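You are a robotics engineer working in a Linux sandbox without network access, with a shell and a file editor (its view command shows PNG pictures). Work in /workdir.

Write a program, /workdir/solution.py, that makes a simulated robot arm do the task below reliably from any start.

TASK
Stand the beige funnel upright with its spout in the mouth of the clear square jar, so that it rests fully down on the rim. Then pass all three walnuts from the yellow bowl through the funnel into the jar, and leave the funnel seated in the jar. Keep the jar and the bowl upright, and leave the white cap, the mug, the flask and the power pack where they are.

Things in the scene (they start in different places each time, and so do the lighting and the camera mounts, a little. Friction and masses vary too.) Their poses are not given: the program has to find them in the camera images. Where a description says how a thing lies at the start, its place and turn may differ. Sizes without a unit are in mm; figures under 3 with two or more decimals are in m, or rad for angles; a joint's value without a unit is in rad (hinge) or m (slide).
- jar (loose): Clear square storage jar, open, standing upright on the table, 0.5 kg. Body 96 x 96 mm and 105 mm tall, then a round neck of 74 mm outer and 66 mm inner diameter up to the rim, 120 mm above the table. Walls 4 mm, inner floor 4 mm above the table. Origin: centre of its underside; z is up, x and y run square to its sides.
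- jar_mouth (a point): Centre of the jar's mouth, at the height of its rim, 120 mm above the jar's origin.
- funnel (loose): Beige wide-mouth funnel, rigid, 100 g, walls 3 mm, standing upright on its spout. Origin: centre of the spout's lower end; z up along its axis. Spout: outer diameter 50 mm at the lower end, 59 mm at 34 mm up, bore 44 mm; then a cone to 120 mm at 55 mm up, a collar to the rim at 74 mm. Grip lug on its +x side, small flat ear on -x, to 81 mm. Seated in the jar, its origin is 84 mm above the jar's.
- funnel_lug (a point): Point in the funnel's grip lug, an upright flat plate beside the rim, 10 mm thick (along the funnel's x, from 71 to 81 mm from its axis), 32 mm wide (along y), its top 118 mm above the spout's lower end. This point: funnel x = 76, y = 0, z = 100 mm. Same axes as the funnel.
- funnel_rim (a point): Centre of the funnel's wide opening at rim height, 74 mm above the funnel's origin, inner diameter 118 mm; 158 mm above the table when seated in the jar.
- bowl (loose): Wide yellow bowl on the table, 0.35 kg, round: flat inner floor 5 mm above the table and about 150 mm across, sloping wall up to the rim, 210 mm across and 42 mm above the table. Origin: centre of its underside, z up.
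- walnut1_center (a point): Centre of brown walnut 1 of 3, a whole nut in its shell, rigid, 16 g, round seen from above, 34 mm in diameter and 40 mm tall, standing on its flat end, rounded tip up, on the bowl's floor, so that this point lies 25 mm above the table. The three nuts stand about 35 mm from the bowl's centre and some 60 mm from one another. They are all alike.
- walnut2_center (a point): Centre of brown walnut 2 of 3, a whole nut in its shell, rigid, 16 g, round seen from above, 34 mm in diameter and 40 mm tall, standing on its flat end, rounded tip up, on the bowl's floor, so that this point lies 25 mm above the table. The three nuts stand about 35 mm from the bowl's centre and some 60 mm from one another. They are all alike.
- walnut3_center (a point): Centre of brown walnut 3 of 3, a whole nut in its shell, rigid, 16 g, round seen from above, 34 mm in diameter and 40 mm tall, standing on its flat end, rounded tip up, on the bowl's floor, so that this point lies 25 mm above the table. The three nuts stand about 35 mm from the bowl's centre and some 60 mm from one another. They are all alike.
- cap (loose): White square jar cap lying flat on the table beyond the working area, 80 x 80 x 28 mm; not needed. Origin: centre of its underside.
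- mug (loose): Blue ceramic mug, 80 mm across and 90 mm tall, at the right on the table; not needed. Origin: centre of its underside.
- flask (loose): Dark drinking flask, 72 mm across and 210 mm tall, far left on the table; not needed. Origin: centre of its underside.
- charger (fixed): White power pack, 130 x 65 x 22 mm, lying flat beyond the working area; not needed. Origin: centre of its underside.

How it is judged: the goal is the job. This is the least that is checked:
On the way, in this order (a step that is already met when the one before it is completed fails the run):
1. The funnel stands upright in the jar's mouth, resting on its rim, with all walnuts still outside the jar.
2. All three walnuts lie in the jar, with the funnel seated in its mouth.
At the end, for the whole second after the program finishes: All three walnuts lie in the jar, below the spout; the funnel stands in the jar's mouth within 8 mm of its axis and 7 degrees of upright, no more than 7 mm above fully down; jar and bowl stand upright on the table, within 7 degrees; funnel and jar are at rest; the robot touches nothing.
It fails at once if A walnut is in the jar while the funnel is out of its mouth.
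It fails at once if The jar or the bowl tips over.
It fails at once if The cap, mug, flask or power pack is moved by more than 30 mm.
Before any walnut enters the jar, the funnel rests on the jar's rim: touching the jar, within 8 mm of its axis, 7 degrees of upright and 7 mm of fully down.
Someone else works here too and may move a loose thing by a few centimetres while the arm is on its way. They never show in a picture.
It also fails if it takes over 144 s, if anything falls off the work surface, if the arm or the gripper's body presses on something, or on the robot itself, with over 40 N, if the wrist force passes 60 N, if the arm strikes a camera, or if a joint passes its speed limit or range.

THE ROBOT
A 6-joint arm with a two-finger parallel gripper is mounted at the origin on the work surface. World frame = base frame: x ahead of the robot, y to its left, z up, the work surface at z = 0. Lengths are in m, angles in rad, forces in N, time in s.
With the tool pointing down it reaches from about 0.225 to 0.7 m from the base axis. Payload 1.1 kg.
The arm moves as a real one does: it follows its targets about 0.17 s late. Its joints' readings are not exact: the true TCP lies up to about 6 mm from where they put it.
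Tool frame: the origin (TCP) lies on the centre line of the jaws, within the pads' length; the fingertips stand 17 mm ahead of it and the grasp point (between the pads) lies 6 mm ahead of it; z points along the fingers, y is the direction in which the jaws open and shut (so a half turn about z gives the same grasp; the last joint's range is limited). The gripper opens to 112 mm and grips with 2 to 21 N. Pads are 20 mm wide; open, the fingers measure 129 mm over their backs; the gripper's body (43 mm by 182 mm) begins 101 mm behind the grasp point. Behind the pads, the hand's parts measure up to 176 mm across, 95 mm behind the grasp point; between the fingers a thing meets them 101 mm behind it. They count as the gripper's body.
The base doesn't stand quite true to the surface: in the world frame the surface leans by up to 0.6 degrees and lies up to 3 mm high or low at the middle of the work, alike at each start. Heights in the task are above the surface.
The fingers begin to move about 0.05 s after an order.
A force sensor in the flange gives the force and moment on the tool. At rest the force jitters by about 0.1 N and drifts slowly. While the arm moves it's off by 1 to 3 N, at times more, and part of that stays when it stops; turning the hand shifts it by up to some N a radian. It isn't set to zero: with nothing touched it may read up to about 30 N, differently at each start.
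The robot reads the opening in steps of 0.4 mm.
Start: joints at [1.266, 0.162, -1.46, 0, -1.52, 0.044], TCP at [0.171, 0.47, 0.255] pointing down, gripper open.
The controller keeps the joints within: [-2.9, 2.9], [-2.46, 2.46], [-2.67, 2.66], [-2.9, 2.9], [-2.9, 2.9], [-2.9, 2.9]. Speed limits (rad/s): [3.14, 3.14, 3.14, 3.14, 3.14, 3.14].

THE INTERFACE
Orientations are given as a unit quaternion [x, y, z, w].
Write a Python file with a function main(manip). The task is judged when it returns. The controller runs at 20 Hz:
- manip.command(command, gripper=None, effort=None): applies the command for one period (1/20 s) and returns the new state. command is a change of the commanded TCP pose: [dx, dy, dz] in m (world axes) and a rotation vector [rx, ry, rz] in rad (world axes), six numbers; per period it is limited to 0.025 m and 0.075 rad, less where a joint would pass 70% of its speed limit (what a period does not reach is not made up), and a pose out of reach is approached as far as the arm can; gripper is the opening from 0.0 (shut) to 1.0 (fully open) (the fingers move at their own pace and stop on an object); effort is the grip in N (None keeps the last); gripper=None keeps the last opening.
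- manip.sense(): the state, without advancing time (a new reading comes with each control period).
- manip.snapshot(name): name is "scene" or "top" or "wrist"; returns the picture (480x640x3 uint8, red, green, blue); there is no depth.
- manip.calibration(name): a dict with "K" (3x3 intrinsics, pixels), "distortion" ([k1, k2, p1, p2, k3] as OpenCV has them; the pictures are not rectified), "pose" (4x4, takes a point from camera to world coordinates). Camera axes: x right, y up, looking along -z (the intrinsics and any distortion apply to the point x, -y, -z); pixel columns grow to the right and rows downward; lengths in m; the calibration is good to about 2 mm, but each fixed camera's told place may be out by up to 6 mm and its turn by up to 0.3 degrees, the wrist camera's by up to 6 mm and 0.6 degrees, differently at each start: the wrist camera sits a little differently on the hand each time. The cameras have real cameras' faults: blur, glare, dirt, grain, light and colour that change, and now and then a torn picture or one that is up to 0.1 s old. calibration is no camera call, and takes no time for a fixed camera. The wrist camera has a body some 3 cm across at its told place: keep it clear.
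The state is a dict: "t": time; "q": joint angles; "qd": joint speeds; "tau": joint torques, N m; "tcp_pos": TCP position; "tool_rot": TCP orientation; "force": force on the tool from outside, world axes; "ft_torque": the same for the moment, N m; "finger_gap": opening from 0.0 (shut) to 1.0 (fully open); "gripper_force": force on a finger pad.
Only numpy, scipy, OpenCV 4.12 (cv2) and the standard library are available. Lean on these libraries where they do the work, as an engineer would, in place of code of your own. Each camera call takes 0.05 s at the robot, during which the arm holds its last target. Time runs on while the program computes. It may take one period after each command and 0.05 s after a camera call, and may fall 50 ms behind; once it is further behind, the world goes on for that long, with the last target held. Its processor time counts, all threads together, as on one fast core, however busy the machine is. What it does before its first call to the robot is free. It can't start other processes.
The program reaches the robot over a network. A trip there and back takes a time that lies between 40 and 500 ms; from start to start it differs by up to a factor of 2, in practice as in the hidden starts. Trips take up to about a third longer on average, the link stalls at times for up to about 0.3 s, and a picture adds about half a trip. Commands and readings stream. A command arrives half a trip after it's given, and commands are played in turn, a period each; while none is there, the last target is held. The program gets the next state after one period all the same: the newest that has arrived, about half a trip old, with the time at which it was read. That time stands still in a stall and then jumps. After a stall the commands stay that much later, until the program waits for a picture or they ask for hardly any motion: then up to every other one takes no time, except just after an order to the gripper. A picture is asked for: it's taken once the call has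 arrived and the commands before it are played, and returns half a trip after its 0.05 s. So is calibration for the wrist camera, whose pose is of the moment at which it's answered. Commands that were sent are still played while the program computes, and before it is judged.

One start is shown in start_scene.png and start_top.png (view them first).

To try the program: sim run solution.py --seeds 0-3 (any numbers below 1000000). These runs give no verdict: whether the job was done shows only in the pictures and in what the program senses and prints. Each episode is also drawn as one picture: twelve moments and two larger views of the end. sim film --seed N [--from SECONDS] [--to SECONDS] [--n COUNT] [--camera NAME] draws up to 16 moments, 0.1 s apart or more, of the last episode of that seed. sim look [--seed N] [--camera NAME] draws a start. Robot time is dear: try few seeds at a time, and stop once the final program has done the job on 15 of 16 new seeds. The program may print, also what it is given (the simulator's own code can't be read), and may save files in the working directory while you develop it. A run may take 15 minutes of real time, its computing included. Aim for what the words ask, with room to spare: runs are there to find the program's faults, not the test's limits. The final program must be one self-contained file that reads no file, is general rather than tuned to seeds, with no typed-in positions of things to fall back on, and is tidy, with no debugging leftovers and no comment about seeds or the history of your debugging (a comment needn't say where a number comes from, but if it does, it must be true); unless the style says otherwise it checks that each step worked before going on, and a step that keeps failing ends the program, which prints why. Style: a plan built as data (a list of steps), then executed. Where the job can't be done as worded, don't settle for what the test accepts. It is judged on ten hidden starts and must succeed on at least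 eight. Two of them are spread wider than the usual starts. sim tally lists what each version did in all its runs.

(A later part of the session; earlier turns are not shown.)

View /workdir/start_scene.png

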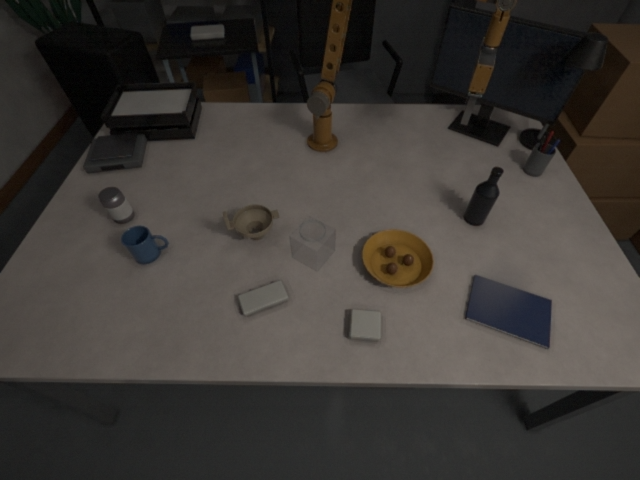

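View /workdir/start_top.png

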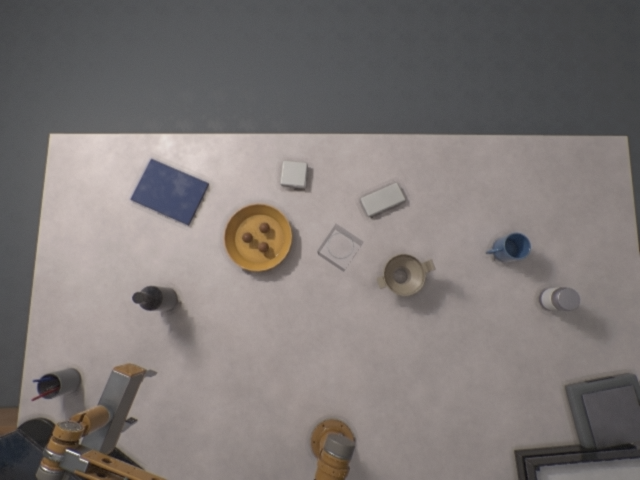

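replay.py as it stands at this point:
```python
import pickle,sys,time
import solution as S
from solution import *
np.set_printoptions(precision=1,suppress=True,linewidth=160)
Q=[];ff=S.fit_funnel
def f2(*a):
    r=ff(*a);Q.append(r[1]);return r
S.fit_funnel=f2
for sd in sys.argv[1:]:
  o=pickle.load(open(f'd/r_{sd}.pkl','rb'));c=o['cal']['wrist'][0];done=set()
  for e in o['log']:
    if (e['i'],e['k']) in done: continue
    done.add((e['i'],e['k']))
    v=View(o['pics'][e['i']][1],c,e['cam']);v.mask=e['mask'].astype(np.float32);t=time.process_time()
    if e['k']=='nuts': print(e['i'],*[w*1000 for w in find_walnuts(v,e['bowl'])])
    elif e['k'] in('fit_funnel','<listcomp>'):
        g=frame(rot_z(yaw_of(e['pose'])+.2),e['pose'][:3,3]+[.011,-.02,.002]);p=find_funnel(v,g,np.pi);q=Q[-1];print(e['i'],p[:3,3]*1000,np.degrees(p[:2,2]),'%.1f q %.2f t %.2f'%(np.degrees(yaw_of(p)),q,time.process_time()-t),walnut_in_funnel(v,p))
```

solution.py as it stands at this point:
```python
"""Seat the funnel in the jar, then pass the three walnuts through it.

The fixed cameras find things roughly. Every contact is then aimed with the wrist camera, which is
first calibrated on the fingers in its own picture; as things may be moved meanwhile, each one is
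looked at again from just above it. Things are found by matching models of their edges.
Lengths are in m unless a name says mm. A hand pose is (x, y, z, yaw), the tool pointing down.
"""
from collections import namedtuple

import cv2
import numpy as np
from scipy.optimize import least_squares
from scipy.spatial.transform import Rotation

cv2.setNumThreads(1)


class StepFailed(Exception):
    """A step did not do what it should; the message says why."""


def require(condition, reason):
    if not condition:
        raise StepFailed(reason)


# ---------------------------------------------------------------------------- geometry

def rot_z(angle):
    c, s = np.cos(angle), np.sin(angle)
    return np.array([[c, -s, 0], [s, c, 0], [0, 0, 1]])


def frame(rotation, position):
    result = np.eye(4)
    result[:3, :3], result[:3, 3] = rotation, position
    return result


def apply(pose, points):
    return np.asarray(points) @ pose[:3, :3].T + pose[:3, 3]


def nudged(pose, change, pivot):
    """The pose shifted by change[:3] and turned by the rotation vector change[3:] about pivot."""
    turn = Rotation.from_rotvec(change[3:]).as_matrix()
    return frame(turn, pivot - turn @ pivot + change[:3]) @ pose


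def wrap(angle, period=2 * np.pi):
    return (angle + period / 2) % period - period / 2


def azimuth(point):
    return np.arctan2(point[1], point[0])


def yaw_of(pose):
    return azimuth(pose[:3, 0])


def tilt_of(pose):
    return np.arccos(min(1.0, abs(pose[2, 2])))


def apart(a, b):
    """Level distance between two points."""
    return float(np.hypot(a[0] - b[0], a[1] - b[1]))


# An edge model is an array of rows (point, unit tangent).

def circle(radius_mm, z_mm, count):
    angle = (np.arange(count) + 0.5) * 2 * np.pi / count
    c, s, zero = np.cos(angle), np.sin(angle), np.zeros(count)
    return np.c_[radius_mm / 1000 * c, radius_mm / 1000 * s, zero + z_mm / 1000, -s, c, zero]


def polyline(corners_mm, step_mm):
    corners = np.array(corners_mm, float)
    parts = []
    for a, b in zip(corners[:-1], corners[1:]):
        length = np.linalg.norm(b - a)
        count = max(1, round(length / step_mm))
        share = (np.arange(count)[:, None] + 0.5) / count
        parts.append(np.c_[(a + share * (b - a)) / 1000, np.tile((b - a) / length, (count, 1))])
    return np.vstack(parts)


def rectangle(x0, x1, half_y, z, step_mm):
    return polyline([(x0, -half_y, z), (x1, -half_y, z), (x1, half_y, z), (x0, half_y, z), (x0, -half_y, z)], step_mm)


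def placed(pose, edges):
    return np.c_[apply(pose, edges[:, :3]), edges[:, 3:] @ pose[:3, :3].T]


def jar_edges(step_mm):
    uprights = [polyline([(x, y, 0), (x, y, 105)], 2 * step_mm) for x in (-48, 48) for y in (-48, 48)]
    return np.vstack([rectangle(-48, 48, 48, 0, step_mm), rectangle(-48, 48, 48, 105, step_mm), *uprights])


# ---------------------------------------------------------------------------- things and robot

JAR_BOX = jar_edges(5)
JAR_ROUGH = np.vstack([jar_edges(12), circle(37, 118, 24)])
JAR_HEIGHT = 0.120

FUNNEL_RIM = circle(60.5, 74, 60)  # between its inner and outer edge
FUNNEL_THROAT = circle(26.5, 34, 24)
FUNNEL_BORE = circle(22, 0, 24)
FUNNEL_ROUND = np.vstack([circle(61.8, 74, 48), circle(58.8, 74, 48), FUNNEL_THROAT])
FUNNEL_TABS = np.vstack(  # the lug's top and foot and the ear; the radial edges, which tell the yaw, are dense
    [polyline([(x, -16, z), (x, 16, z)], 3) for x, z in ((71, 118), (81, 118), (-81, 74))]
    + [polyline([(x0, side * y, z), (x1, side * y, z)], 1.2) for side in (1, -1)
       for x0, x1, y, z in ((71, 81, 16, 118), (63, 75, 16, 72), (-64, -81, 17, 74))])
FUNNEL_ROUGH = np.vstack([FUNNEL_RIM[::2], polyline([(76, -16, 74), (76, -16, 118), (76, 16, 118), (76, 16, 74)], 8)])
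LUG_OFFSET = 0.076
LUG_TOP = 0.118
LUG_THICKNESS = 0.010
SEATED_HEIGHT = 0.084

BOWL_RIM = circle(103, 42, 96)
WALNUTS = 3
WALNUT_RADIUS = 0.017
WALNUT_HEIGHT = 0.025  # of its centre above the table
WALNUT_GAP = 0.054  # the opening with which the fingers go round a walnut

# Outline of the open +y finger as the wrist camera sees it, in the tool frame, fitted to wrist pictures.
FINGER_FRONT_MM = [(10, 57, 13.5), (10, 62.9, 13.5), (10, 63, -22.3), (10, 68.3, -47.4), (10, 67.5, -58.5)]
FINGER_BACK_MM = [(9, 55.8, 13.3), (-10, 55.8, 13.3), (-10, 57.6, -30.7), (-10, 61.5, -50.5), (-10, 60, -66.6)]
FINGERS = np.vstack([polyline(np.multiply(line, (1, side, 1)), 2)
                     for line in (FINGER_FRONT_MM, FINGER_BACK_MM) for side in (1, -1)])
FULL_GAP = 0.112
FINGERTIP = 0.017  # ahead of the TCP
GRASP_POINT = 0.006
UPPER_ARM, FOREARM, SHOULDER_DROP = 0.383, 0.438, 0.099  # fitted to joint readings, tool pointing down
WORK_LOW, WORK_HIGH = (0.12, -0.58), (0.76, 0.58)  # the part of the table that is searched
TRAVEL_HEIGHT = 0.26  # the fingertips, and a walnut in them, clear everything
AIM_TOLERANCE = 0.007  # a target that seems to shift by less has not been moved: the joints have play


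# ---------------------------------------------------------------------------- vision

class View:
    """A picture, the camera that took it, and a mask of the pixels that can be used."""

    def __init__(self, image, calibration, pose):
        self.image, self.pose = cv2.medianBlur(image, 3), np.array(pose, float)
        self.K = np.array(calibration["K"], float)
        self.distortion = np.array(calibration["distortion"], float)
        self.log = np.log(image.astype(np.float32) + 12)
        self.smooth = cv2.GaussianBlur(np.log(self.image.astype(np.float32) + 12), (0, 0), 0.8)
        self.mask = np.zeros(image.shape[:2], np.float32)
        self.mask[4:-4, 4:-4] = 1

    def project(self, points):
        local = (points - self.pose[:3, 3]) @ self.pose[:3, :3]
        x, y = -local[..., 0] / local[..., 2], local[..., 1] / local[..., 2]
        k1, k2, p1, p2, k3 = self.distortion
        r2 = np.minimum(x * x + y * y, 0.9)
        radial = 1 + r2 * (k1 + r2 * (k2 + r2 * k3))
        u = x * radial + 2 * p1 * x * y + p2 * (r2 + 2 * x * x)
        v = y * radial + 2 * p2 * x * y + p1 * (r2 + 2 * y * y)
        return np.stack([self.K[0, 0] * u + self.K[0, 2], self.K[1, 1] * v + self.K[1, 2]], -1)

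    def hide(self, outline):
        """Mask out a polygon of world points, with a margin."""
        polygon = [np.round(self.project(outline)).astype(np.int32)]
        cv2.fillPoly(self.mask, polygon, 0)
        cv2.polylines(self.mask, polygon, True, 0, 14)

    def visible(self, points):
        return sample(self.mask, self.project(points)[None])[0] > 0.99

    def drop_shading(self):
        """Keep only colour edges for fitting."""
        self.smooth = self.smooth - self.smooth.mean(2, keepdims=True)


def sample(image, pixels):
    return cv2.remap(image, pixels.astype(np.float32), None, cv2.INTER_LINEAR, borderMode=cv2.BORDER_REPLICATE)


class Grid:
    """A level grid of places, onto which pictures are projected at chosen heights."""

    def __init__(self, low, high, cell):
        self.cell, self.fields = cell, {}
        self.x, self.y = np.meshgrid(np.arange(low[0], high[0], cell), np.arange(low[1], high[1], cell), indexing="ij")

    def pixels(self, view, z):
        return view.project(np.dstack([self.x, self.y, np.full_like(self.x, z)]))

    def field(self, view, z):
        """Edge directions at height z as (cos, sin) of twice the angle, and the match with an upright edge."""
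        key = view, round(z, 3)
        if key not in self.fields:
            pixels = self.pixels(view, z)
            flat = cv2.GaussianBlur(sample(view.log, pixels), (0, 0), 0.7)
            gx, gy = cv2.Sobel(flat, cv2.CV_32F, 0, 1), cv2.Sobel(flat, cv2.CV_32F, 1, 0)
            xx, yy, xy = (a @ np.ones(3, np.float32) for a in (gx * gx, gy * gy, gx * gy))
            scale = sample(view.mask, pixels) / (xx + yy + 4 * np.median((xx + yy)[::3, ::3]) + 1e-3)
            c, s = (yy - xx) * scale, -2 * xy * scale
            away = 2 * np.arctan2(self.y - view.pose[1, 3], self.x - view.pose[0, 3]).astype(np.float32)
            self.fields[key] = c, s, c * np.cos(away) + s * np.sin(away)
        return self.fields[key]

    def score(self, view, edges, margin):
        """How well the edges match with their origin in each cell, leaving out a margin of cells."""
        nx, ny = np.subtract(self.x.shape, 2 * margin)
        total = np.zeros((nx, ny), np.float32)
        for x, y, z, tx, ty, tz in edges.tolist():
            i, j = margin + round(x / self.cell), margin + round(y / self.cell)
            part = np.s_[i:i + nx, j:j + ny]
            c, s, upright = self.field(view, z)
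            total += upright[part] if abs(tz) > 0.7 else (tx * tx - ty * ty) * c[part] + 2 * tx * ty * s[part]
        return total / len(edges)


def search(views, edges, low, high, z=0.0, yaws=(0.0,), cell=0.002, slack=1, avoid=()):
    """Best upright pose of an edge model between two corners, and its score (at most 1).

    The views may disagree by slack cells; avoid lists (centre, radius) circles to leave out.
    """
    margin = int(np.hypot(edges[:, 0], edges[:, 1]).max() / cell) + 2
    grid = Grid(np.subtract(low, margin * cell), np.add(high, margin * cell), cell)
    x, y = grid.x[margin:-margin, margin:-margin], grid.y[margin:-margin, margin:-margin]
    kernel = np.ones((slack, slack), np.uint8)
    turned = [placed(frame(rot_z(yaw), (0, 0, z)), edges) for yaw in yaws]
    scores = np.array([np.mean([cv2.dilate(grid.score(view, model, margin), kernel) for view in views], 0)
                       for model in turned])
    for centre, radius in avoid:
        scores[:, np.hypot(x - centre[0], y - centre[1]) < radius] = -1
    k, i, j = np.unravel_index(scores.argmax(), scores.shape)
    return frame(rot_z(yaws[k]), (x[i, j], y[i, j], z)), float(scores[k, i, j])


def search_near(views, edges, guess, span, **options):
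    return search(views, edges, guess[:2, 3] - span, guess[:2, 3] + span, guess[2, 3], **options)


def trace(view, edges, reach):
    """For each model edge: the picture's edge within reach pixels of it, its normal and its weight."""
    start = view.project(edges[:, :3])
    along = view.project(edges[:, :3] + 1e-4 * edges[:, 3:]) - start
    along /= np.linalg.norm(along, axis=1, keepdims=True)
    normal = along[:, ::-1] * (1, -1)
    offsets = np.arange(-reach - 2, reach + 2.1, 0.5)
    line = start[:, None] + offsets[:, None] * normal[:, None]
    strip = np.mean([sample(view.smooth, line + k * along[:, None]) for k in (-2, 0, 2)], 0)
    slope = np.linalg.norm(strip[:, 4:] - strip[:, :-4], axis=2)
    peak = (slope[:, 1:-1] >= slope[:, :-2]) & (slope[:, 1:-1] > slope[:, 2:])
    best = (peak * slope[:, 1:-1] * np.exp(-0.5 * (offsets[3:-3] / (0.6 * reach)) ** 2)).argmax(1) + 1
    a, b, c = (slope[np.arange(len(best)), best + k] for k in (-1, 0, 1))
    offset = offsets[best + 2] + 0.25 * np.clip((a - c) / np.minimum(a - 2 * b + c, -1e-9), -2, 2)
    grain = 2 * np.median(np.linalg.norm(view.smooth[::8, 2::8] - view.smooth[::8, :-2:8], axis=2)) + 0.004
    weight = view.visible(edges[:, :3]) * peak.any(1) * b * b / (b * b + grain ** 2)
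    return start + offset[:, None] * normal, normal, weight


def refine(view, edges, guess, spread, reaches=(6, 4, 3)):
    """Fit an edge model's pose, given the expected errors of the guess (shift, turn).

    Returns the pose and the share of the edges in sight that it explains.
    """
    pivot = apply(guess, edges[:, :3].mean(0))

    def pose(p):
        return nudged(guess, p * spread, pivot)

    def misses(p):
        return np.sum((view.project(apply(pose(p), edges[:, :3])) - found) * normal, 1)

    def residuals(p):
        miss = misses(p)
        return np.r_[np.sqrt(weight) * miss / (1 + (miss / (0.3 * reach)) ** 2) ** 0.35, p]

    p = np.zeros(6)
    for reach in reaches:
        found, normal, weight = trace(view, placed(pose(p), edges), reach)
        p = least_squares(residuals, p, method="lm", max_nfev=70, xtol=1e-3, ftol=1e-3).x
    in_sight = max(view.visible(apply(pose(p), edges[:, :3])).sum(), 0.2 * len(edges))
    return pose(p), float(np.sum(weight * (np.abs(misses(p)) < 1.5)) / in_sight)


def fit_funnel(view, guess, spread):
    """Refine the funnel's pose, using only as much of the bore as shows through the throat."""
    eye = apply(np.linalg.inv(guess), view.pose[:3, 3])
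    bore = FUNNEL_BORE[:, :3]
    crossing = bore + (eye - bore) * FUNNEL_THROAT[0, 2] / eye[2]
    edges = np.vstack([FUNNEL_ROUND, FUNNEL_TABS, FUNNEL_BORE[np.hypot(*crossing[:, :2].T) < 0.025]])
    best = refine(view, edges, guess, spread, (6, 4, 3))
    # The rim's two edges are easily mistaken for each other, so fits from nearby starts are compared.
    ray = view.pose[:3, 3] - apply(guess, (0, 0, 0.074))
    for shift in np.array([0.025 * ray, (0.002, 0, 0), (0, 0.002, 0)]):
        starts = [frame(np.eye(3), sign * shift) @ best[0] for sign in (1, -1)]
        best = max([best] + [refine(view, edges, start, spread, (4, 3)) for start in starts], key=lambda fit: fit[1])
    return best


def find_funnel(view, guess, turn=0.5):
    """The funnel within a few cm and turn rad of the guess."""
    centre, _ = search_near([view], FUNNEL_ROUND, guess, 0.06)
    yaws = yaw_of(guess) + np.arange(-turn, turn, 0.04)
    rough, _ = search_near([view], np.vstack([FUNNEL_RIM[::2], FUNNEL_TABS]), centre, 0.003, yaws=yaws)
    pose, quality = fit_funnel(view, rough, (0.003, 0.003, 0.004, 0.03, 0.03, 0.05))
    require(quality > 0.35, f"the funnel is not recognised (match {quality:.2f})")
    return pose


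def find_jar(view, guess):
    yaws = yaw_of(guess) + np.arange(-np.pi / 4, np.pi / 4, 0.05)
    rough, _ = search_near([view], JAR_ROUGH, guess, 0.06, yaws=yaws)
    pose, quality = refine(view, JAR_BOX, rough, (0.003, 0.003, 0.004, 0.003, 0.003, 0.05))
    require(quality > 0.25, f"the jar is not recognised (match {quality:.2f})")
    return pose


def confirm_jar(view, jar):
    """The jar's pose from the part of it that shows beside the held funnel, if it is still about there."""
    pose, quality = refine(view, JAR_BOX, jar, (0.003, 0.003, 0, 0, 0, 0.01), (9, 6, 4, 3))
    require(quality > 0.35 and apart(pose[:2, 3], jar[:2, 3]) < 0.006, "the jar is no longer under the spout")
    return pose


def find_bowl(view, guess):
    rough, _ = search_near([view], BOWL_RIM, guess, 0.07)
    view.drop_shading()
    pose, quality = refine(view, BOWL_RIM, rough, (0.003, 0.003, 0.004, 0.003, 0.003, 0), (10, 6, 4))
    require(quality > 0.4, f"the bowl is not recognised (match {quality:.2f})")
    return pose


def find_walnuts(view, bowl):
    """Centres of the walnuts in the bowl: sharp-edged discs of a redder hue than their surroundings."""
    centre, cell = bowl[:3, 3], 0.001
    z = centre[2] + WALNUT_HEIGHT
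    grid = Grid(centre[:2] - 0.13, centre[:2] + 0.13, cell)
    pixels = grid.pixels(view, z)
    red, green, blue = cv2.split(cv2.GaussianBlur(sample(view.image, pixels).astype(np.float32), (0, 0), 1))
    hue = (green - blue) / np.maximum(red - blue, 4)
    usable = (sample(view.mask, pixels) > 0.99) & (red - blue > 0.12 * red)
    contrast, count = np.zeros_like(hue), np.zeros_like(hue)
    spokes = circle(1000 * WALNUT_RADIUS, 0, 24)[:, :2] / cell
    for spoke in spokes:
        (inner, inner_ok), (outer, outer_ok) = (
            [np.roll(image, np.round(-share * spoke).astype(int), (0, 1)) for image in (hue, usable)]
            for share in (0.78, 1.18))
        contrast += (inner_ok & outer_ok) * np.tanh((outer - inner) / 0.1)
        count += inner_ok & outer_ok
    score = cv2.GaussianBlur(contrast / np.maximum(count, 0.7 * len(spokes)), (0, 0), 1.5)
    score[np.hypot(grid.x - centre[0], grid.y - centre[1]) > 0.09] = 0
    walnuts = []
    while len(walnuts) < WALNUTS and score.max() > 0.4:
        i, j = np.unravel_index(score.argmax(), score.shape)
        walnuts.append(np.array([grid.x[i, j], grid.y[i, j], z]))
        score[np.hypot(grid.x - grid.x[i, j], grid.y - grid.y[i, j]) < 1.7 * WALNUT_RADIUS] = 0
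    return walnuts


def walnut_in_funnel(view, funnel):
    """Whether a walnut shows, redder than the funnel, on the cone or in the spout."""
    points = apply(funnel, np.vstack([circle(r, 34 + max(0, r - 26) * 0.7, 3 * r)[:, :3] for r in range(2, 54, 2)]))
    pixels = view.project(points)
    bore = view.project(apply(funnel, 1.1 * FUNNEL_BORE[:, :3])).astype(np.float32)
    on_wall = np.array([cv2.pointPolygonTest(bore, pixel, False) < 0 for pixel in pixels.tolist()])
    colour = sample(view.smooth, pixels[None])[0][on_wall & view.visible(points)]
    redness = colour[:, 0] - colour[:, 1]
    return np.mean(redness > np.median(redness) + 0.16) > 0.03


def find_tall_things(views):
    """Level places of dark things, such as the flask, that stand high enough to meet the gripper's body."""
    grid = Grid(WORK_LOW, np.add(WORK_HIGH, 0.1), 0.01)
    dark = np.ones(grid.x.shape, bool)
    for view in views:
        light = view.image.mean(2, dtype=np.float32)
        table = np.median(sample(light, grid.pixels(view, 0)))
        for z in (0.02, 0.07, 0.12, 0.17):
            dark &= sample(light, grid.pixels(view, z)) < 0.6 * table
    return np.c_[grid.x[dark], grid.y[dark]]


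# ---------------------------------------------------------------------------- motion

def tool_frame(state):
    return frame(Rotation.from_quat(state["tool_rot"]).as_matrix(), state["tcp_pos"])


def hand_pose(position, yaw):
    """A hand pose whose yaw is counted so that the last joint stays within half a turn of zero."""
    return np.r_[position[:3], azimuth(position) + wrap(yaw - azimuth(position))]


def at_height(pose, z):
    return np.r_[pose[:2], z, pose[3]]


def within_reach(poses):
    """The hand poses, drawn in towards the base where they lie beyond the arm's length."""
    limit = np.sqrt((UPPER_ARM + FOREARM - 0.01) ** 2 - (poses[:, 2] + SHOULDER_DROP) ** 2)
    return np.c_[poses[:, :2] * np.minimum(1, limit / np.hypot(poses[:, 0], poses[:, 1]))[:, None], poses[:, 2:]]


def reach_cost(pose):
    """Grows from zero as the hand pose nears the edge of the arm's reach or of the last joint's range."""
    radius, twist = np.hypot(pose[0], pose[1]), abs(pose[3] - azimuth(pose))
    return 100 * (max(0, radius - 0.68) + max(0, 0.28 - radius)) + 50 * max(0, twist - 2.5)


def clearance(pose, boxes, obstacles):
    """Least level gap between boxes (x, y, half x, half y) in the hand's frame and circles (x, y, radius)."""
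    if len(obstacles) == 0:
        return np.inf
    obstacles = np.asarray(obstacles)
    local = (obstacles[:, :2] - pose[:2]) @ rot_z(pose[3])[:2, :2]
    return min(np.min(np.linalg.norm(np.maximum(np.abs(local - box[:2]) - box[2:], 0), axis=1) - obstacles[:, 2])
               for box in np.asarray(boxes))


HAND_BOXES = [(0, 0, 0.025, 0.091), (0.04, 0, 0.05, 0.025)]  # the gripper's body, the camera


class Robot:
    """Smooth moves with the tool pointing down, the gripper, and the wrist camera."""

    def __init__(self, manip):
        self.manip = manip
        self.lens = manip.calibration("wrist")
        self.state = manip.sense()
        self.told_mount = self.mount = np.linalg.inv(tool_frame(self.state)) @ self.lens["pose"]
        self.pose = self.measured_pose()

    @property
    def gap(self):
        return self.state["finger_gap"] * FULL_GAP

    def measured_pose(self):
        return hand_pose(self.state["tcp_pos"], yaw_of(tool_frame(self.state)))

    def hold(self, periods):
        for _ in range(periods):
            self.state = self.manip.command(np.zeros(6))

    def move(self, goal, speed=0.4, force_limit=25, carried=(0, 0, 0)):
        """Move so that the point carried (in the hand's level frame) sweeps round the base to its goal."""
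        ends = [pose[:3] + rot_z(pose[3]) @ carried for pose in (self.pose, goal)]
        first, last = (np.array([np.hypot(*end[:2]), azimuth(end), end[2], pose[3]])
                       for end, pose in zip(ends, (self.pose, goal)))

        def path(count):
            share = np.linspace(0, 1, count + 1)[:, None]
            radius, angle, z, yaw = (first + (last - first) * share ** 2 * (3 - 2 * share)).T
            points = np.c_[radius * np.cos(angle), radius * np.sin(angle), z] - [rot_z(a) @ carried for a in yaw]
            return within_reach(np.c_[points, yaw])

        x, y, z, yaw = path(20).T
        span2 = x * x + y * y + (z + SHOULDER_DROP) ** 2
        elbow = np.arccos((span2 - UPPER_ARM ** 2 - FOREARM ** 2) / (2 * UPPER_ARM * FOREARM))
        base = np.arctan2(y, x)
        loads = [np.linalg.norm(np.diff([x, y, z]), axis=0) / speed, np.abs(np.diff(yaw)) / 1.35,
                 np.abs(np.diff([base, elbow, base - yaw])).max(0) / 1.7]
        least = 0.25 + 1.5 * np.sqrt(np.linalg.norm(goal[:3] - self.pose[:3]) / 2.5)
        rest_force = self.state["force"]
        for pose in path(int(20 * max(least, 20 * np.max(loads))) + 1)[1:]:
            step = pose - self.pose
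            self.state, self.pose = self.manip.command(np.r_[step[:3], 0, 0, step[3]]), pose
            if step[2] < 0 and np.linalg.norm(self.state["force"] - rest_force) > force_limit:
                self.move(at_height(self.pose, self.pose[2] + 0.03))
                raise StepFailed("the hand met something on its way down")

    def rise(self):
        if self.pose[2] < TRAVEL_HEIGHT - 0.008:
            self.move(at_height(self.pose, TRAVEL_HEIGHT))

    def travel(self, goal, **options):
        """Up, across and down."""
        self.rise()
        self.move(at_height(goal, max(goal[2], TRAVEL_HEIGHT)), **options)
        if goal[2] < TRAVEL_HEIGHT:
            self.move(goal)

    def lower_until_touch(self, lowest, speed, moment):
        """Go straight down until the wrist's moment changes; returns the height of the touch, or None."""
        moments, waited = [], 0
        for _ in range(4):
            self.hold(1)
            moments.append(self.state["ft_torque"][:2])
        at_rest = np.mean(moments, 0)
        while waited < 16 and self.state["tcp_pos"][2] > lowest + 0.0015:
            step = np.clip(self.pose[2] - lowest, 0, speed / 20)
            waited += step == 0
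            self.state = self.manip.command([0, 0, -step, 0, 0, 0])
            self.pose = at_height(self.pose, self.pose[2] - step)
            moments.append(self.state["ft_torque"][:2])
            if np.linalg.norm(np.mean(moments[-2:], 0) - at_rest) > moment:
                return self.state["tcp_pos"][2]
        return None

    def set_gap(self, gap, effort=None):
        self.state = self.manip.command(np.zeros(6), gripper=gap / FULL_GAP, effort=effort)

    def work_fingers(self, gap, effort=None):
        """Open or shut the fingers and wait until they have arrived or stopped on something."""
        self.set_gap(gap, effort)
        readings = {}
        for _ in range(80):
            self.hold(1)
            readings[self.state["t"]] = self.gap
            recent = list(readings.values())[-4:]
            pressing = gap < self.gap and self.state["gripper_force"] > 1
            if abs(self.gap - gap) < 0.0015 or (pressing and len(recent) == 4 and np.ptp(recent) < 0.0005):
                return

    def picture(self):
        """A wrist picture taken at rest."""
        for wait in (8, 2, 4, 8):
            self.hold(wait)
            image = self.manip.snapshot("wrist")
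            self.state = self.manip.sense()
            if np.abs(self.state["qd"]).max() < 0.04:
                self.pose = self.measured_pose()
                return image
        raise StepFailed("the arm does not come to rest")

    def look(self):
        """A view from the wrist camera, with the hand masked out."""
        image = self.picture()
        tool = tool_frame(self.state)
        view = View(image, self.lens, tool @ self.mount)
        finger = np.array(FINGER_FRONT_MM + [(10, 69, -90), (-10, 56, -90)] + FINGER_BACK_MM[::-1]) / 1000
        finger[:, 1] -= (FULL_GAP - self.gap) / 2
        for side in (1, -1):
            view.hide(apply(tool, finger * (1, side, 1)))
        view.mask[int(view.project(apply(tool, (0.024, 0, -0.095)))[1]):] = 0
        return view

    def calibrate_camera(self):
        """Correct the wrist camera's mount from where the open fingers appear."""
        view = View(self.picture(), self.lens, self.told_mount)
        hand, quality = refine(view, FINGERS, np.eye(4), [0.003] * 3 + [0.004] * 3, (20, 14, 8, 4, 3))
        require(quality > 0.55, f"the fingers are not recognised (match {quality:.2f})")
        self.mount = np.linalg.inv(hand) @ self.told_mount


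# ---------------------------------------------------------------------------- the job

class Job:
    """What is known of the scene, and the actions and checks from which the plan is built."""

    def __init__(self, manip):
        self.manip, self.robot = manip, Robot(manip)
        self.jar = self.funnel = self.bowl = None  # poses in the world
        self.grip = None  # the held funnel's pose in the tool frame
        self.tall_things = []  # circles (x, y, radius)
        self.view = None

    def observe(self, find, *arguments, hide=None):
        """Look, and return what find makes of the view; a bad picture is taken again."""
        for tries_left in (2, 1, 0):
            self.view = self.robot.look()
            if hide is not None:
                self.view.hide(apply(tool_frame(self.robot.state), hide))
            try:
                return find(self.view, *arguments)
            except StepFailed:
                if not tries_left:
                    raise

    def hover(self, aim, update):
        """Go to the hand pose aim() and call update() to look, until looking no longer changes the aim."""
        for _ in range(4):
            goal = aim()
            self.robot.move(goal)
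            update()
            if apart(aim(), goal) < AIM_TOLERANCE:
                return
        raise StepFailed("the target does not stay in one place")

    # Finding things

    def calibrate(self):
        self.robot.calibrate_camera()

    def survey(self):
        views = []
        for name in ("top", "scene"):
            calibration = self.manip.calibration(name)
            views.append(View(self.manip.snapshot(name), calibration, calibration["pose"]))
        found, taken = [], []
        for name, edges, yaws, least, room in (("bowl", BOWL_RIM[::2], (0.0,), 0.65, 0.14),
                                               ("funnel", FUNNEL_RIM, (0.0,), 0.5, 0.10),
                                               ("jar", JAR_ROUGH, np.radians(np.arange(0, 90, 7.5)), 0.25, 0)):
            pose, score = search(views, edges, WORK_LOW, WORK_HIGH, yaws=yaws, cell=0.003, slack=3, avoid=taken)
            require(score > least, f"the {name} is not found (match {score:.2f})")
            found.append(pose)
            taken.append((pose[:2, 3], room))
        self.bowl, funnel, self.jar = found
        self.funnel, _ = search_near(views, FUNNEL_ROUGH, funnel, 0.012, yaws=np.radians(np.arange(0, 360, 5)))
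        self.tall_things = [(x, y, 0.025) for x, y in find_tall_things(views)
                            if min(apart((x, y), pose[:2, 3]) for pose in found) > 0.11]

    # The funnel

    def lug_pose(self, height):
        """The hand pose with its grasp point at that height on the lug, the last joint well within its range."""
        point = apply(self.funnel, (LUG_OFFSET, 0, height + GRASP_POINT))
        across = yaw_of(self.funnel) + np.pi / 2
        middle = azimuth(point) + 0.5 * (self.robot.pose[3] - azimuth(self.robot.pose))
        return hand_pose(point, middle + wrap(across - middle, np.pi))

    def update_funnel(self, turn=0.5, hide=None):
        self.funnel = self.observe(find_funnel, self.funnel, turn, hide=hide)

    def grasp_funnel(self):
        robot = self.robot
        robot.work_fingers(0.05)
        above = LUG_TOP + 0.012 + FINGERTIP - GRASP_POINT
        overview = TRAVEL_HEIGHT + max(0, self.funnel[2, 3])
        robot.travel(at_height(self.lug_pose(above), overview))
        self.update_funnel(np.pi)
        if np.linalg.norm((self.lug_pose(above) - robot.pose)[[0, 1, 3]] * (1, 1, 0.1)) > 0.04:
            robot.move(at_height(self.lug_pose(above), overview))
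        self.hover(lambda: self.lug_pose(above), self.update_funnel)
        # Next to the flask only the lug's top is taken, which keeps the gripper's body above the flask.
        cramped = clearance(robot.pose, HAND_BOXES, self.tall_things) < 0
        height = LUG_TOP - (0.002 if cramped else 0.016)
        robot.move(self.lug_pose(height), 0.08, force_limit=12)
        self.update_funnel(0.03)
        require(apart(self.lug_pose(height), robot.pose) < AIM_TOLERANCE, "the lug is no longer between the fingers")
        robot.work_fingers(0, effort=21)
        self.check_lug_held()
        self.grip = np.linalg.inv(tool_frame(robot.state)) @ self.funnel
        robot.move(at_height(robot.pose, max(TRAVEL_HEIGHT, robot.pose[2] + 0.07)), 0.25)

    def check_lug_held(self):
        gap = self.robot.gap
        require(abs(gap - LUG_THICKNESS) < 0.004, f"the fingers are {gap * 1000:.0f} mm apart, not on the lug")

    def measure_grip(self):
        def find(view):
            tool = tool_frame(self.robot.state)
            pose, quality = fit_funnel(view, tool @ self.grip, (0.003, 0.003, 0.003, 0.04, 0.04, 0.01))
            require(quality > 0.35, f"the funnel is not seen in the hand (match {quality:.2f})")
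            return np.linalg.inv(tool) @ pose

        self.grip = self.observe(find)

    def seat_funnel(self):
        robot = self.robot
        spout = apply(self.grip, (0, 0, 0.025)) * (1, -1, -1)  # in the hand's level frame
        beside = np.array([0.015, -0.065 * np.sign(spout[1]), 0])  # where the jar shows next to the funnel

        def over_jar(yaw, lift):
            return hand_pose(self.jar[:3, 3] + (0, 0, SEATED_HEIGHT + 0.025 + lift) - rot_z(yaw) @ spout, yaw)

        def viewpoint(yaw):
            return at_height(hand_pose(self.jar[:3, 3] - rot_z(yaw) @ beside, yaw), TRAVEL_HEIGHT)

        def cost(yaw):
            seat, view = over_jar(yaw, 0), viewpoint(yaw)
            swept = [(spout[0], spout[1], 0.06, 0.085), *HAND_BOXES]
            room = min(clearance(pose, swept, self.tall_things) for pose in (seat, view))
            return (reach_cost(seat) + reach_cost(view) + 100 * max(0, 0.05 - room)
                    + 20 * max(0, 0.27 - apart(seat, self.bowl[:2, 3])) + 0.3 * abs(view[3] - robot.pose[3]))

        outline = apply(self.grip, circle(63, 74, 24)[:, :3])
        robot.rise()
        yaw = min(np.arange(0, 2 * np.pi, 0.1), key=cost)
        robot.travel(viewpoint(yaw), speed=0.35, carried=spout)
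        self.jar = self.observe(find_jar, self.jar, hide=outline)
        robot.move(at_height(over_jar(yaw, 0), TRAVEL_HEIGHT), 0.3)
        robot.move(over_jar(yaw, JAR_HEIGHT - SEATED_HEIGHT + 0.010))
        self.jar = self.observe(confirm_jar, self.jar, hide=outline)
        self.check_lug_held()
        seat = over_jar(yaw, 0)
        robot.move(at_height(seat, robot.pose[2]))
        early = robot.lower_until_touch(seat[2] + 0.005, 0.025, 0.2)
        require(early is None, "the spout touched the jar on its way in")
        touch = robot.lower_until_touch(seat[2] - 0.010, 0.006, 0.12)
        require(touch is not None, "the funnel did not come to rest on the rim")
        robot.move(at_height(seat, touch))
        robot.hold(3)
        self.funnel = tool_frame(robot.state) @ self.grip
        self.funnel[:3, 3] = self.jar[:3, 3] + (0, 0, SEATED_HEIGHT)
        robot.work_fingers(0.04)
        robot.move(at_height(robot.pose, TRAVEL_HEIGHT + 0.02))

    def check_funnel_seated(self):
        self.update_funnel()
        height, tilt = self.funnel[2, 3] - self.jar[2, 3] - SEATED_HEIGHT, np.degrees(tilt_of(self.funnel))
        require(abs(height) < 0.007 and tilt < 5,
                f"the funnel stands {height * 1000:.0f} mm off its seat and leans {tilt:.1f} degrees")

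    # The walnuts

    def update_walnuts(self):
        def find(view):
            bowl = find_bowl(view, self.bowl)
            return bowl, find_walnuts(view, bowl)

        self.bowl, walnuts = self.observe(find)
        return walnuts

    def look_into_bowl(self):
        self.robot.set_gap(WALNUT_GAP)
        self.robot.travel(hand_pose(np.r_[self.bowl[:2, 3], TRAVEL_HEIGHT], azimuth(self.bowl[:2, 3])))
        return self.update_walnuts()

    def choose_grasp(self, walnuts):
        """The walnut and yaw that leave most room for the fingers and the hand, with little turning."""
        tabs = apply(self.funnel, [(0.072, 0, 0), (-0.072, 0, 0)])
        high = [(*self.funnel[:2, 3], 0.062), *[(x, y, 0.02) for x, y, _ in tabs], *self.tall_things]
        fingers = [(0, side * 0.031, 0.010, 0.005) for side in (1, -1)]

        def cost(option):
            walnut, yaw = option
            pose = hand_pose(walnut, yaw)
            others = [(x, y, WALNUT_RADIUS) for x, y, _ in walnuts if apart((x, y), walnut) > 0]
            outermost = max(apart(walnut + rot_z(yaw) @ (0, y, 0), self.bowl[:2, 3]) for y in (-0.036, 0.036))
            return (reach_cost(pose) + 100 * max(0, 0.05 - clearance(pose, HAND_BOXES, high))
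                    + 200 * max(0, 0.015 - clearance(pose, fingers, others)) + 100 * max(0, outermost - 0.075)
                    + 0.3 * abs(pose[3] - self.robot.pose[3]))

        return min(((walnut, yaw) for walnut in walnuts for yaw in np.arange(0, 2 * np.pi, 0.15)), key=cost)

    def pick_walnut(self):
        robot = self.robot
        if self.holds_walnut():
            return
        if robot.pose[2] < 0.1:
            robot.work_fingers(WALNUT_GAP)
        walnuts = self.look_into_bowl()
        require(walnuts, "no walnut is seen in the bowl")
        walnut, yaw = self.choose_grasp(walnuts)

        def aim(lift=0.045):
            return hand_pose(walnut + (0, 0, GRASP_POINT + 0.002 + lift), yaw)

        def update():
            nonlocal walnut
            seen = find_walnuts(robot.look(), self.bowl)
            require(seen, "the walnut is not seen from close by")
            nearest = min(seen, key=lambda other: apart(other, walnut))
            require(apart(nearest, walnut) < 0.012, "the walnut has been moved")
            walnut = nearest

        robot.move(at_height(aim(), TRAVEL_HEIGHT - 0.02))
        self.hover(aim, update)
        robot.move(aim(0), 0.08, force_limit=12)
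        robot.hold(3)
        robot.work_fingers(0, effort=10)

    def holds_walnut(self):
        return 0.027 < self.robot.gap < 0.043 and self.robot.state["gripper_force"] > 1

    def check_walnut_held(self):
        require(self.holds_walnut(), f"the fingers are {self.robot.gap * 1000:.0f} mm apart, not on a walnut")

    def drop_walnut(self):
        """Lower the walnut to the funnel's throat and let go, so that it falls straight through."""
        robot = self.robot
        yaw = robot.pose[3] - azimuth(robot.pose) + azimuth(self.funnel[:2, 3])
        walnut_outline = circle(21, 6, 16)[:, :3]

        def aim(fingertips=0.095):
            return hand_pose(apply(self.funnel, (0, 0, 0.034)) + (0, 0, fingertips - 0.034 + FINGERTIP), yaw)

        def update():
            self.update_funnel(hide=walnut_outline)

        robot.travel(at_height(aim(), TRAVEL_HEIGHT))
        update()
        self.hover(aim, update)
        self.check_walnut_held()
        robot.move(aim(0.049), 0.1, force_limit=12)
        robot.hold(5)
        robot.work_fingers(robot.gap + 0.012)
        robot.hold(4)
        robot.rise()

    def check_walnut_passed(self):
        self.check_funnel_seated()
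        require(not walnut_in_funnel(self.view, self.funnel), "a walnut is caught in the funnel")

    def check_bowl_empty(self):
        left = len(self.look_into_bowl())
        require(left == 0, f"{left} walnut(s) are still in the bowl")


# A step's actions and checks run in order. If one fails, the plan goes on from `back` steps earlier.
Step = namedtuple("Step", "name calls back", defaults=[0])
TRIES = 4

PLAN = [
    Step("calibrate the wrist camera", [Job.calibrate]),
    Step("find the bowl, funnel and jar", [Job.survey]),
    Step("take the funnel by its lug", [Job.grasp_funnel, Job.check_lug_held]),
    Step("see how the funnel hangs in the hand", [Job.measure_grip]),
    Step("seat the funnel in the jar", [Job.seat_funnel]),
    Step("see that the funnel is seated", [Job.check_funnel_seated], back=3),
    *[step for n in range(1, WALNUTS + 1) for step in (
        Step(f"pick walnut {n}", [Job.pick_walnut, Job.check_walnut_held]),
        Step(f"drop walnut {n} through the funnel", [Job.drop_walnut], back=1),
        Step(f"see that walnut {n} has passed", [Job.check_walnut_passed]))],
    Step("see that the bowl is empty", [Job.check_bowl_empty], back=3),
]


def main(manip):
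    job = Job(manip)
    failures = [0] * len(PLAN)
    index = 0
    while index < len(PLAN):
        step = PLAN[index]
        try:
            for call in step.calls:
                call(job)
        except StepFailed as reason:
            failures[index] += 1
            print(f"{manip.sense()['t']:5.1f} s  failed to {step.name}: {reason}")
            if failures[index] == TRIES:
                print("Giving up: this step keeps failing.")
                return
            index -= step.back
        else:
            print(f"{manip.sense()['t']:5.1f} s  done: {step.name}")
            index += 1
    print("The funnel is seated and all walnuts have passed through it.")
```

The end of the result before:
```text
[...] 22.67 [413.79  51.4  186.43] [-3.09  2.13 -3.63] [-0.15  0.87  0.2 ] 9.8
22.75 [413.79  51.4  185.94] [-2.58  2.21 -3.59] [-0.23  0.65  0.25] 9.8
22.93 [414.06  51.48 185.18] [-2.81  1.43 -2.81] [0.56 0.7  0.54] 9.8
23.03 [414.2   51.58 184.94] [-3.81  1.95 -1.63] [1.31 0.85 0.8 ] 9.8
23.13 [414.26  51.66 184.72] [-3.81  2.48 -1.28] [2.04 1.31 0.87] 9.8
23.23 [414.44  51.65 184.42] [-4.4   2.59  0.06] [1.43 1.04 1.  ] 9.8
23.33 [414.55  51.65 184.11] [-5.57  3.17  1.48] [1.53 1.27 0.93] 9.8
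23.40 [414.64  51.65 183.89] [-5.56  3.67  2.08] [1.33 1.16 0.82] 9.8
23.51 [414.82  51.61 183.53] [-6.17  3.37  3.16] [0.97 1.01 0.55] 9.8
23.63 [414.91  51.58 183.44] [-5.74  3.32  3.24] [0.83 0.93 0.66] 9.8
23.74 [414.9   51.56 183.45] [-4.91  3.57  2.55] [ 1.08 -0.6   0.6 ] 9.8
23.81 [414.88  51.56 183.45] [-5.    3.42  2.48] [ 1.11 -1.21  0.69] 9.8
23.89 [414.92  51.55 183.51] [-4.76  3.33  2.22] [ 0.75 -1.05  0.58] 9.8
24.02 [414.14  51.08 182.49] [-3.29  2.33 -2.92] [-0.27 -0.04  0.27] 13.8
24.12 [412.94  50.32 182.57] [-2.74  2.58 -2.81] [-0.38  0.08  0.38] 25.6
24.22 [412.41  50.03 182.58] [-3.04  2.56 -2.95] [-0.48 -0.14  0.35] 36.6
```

```bash
cd /workdir; sed -i 's/circle(61.8, 74, 48), circle(58.8, 74, 48)/circle(61.5, 74, 48), circle(58.5, 74, 48)/; s/BOWL_RIM = circle(103, /BOWL_RIM = circle(103.3, /; s/GRASP_POINT + 0.002 + lift/GRASP_POINT + 0.001 + lift/' solution.py; cat > t7.py <<'E'
import pickle,sys
import solution as S
from solution import *
np.set_printoptions(precision=1,suppress=True,linewidth=160)
rng=np.random.default_rng(0)
for sd in (8,12,11,18,19,7):
  o=pickle.load(open(f'd/r_{sd}.pkl','rb'));c=o['cal']['wrist'][0]
  for e in o['log']:
    st=o['pics'][e['i']][2]
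    if e['k']=='fit_funnel' and st['finger_gap']<.12:
        im=o['pics'][e['i']][1];v=View(im,c,e['cam']);v.mask=e['mask'].astype(np.float32);T=np.linalg.inv(tool_frame(st))
        f=lambda p:'%s %s'%((T@p)[:3,3]*1000,np.degrees((T@p)[:2,2]))
        print(sd,'guess',f(e['guess']),'run',f(e['pose']),'%.2f'%e['q'])
        R=sorted([fit_funnel(v,nudged(e['pose'],rng.normal(size=6)*[.002,.002,.002,.01,.01,0],e['pose'][:3,3]),(0.003, 0.003, 0.003, 0.04, 0.04, 0.01)) for _ in range(8)],key=lambda r:-r[1])
        for p,q in R[::2]+R[-1:]:print('      ',f(p),'%.2f'%q)
E
OMP_NUM_THREADS=1 python3 t7.py
```

```text
8 guess [ -1.2  77.1 107.4] [-0.2 -0.9] run [ -1.5  78.  108.3] [ 0.1 -1.1] 0.61
       [ -1.   76.9 104.8] [0.6 0.2] 0.71
       [ -0.7  76.6 104.5] [0.4 0.3] 0.71
       [ -0.9  76.7 104.7] [0.6 0.2] 0.69
       [ -0.5  76.3 103.5] [ 0.7 -1.7] 0.62
       [  0.8  75.1 101.1] [ 1.1 -3.3] 0.56
12 guess [ -2.5 -74.1 107.9] [ 0.6 -0.1] run [ -2.1 -76.1 107.6] [0.6 0.1] 0.76
       [ -1.6 -75.6 106.4] [ 0.5 -0. ] 0.74
       [ -1.6 -75.6 106.4] [ 0.5 -0. ] 0.71
       [  0.2 -74.2 100.5] [-0.6  0.1] 0.68
       [ -2.9 -76.7 109.2] [-0.9 -1. ] 0.60
       [ -1.6 -75.8 106.3] [ 2.2 -2.9] 0.51
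11 guess [  2.3  76.2 104.3] [-1.1 -0.6] run [ -0.1  76.8 105.8] [ 0.9 -0.2] 0.70
       [  0.1  76.5 105.1] [ 1.  -0.2] 0.72
       [  0.   76.6 105.2] [ 1.1 -0.3] 0.71
       [  0.1  76.5 105.1] [ 1.  -0.3] 0.70
       [  0.1  76.7 105.5] [ 0.3 -0.8] 0.63
       [  4.3  75.5 105.6] [-1.9  0.5] 0.56
18 guess [ -0.2 -74.2  98.7] [ 2.3 -1. ] run [  2.1 -75.5 102.7] [-0.6 -0.6] 0.62
       [  2.  -75.5 102.5] [-0.7 -0.1] 0.66
       [  2.  -75.5 102.5] [-0.7 -0.3] 0.65
       [  0.8 -76.4 104.2] [-0.1  0.6] 0.62
       [  3.5 -74.4  99.9] [0.2 0.2] 0.60
       [ -0.6 -78.  109.9] [0.4 1.3] 0.56
19 guess [ -0.6 -75.9 107.4] [ 0.3 -0.3] run [  0.2 -75.9 106.9] [-0.  -0.1] 0.74
       [  0.5 -75.7 106. ] [0. 0.] 0.75
       [  0.6 -75.6 105.9] [-0. -0.] 0.74
       [  0.4 -75.7 106.1] [0.1 0. ] 0.73
       [  0.7 -75.5 105.8] [-0.1 -0.1] 0.73
       [  0.8 -75.5 105.7] [-0.2 -0.1] 0.72
7 guess [ -0.8 -76.2 106.6] [0.3 0.5] run [ -0.2 -76.2 105.8] [0.8 0.1] 0.70
       [ -0.9 -77.1 104. ] [1.6 1. ] 0.71
       [ -1.1 -77.  108.1] [-0.8  1.1] 0.66
       [  0.8 -74.9 101.5] [ 0.3 -0.1] 0.65
       [ -1.3 -77.2 108.5] [-0.9  0.3] 0.63
       [ -0.2 -77.  102.7] [1.1 2.1] 0.60
```

```bash
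cd /workdir; python3 - <<'E'
s=open('solution.py').read()
def rep(a,b):
    global s
    assert s.count(a)==1,a
    s=s.replace(a,b)
rep('''        self.update_funnel(0.03)
        require(apart(self.lug_pose(height), robot.pose) < AIM_TOLERANCE, "the lug is no longer between the fingers")
''','''        seen = self.observe(find_funnel, self.funnel, 0.03)
        if apart(seen[:2, 3], self.funnel[:2, 3]) > 0.010:
            self.funnel = seen
            raise StepFailed("the lug is no longer between the fingers")
''')
rep('''@ self.funnel
        robot.move(at_height(robot.pose, max(''','''@ self.funnel
        self.grip[1, 3] -= apply(self.grip, (LUG_OFFSET, 0, height))[1]  # the fingers have centred the lug
        robot.move(at_height(robot.pose, max(''')
rep('''        robot.move(at_height(seat, touch))
        robot.hold(3)''','''        robot.move(at_height(seat, touch + 0.001))
        robot.hold(5)''')
open('solution.py','w').write(s)
E
cat > t8.py <<'E'
import pickle,sys,inspect,glob
import solution as S
from solution import *
np.set_printoptions(precision=2,suppress=True,linewidth=160)
rng=np.random.default_rng(0)
src=inspect.getsource(find_walnuts).replace("    return walnuts","    return SC,score.max()").replace("    walnuts = []","    walnuts = [];SC=[]").replace("        i, j = np.unr","        SC.append(score.max());i, j = np.unr")
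ns=dict(vars(S));exec(src,ns)
for sd in sys.argv[1:]:
  o=pickle.load(open(f'd/r_{sd}.pkl','rb'));c=o['cal']['wrist'][0];T=[];F=[];acc=[]
  for e in o['log']:
    v=View(o['pics'][e['i']][1],c,e['cam']);v.mask=e['mask'].astype(np.float32)
    if e['k']=='nuts': a,b=ns['find_walnuts'](v,e['bowl']);T+=a;F.append(b)
    if e['k'] in('confirm_jar','jar_stayed'):
        for d in (.015,.025,.04):
            for a in np.arange(0,6.28,.26):
                try: confirm_jar(v,frame(np.eye(3),(d*np.cos(a),d*np.sin(a),0))@e['pose']);acc.append((d,round(a,1)))
                except StepFailed: pass
  V=[View(im,o['cal'][n][0],o['cal'][n][0]['pose']) for n,im,_ in o['pics'][1:3]]
  kw=dict(cell=.003,slack=3);b=search(V,BOWL_RIM[::2],WORK_LOW,WORK_HIGH,**kw);av=[(b[0][:2,3],.14)]
  f=search(V,FUNNEL_RIM,WORK_LOW,WORK_HIGH,avoid=av,**kw);av.append((f[0][:2,3],.1));Y=np.radians(np.arange(0,90,7.5))
  j=search(V,JAR_ROUGH,WORK_LOW,WORK_HIGH,avoid=av,yaws=Y,**kw);j2=search(V,JAR_ROUGH,WORK_LOW,WORK_HIGH,avoid=av+[(j[0][:2,3],.05)],yaws=Y,**kw)
  print(sd,'nut min %.2f false max %.2f'%(min(T),max(F)),'| survey %.2f %.2f jar %.2f next %.2f'%(b[1],f[1],j[1],j2[1]),j2[0][:2,3],'| false accepts',len(acc),acc)
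E
OMP_NUM_THREADS=1 python3 t8.py 8 12 11 18 19 7
```

```text
8 nut min 0.75 false max 0.29 | survey 0.96 0.86 jar 0.56 next 0.35 [0.7  0.15] | false accepts 0 []
12 nut min 0.84 false max 0.12 | survey 0.97 0.78 jar 0.52 next 0.32 [ 0.56 -0.48] | false accepts 24 [(0.015, np.float64(0.5)), (0.015, np.float64(0.8)), (0.015, np.float64(1.0)), (0.015, np.float64(1.6)), (0.015, np.float64(2.1)), (0.015, np.float64(2.3)), (0.015, np.float64(2.6)), (0.015, np.float64(3.1)), (0.015, np.float64(3.6)), (0.015, np.float64(3.9)), (0.015, np.float64(4.2)), (0.015, np.float64(4.4)), (0.015, np.float64(4.7)), (0.015, np.float64(4.9)), (0.015, np.float64(5.2)), (0.015, np.float64(5.5)), (0.015, np.float64(5.7)), (0.025, np.float64(0.8)), (0.025, np.float64(1.6)), (0.025, np.float64(2.3)), (0.025, np.float64(2.6)), (0.025, np.float64(3.9)), (0.025, np.float64(4.2)), (0.04, np.float64(3.9))]
11 nut min 0.62 false max 0.25 | survey 0.96 0.79 jar 0.44 next 0.29 [0.44 0.52] | false accepts 28 [(0.015, np.float64(0.0)), (0.015, np.float64(0.8)), (0.015, np.float64(1.0)), (0.015, np.float64(1.3)), (0.015, np.float64(1.6)), (0.015, np.float64(2.3)), (0.015, np.float64(2.6)), (0.015, np.float64(2.9)), (0.015, np.float64(3.1)), (0.015, np.float64(3.4)), (0.015, np.float64(3.6)), (0.015, np.float64(4.4)), (0.015, np.float64(4.7)), (0.015, np.float64(5.5)), (0.015, np.float64(5.7)), (0.015, np.float64(6.0)), (0.015, np.float64(6.2)), (0.025, np.float64(0.0)), (0.025, np.float64(0.5)), (0.025, np.float64(0.8)), (0.025, np.float64(1.3)), (0.025, np.float64(1.6)), (0.025, np.float64(2.9)), (0.025, np.float64(4.4)), (0.025, np.float64(4.7)), (0.025, np.float64(6.0)), (0.025, np.float64(6.2)), (0.04, np.float64(4.4))]
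18 nut min 0.80 false max 0.36 | survey 0.96 0.81 jar 0.55 next 0.38 [ 0.18 -0.01] | false accepts 24 [(0.015, np.float64(0.5)), (0.015, np.float64(0.8)), (0.015, np.float64(1.0)), (0.015, np.float64(1.3)), (0.015, np.float64(1.6)), (0.015, np.float64(1.8)), (0.015, np.float64(2.3)), (0.015, np.float64(2.6)), (0.015, np.float64(2.9)), (0.015, np.float64(3.1)), (0.015, np.float64(3.4)), (0.015, np.float64(3.9)), (0.015, np.float64(4.2)), (0.015, np.float64(4.7)), (0.015, np.float64(4.9)), (0.015, np.float64(5.2)), (0.025, np.float64(0.0)), (0.025, np.float64(1.6)), (0.025, np.float64(1.8)), (0.025, np.float64(3.4)), (0.025, np.float64(4.4)), (0.025, np.float64(4.7)), (0.025, np.float64(4.9)), (0.04, np.float64(4.9))]
19 nut min 0.83 false max 0.35 | survey 0.97 0.82 jar 0.65 next 0.36 [ 0.6  -0.47] | false accepts 21 [(0.015, np.float64(0.3)), (0.015, np.float64(0.8)), (0.015, np.float64(1.0)), (0.015, np.float64(1.3)), (0.015, np.float64(2.3)), (0.015, np.float64(2.6)), (0.015, np.float64(2.9)), (0.015, np.float64(3.9)), (0.015, np.float64(4.2)), (0.015, np.float64(4.4)), (0.015, np.float64(5.5)), (0.015, np.float64(5.7)), (0.015, np.float64(6.0)), (0.025, np.float64(0.5)), (0.025, np.float64(0.8)), (0.025, np.float64(1.0)), (0.025, np.float64(3.4)), (0.025, np.float64(4.2)), (0.025, np.float64(5.5)), (0.025, np.float64(5.7)), (0.04, np.float64(3.6))]
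7 nut min 0.60 false max 0.34 | survey 0.97 0.85 jar 0.62 next 0.29 [0.41 0.55] | false accepts 14 [(0.015, np.float64(0.3)), (0.015, np.float64(0.5)), (0.015, np.float64(1.8)), (0.015, np.float64(2.1)), (0.015, np.float64(2.9)), (0.015, np.float64(3.4)), (0.015, np.float64(3.6)), (0.015, np.float64(3.9)), (0.015, np.float64(4.2)), (0.015, np.float64(4.9)), (0.015, np.float64(5.2)), (0.015, np.float64(5.5)), (0.025, np.float64(3.4)), (0.025, np.float64(4.9))]
```

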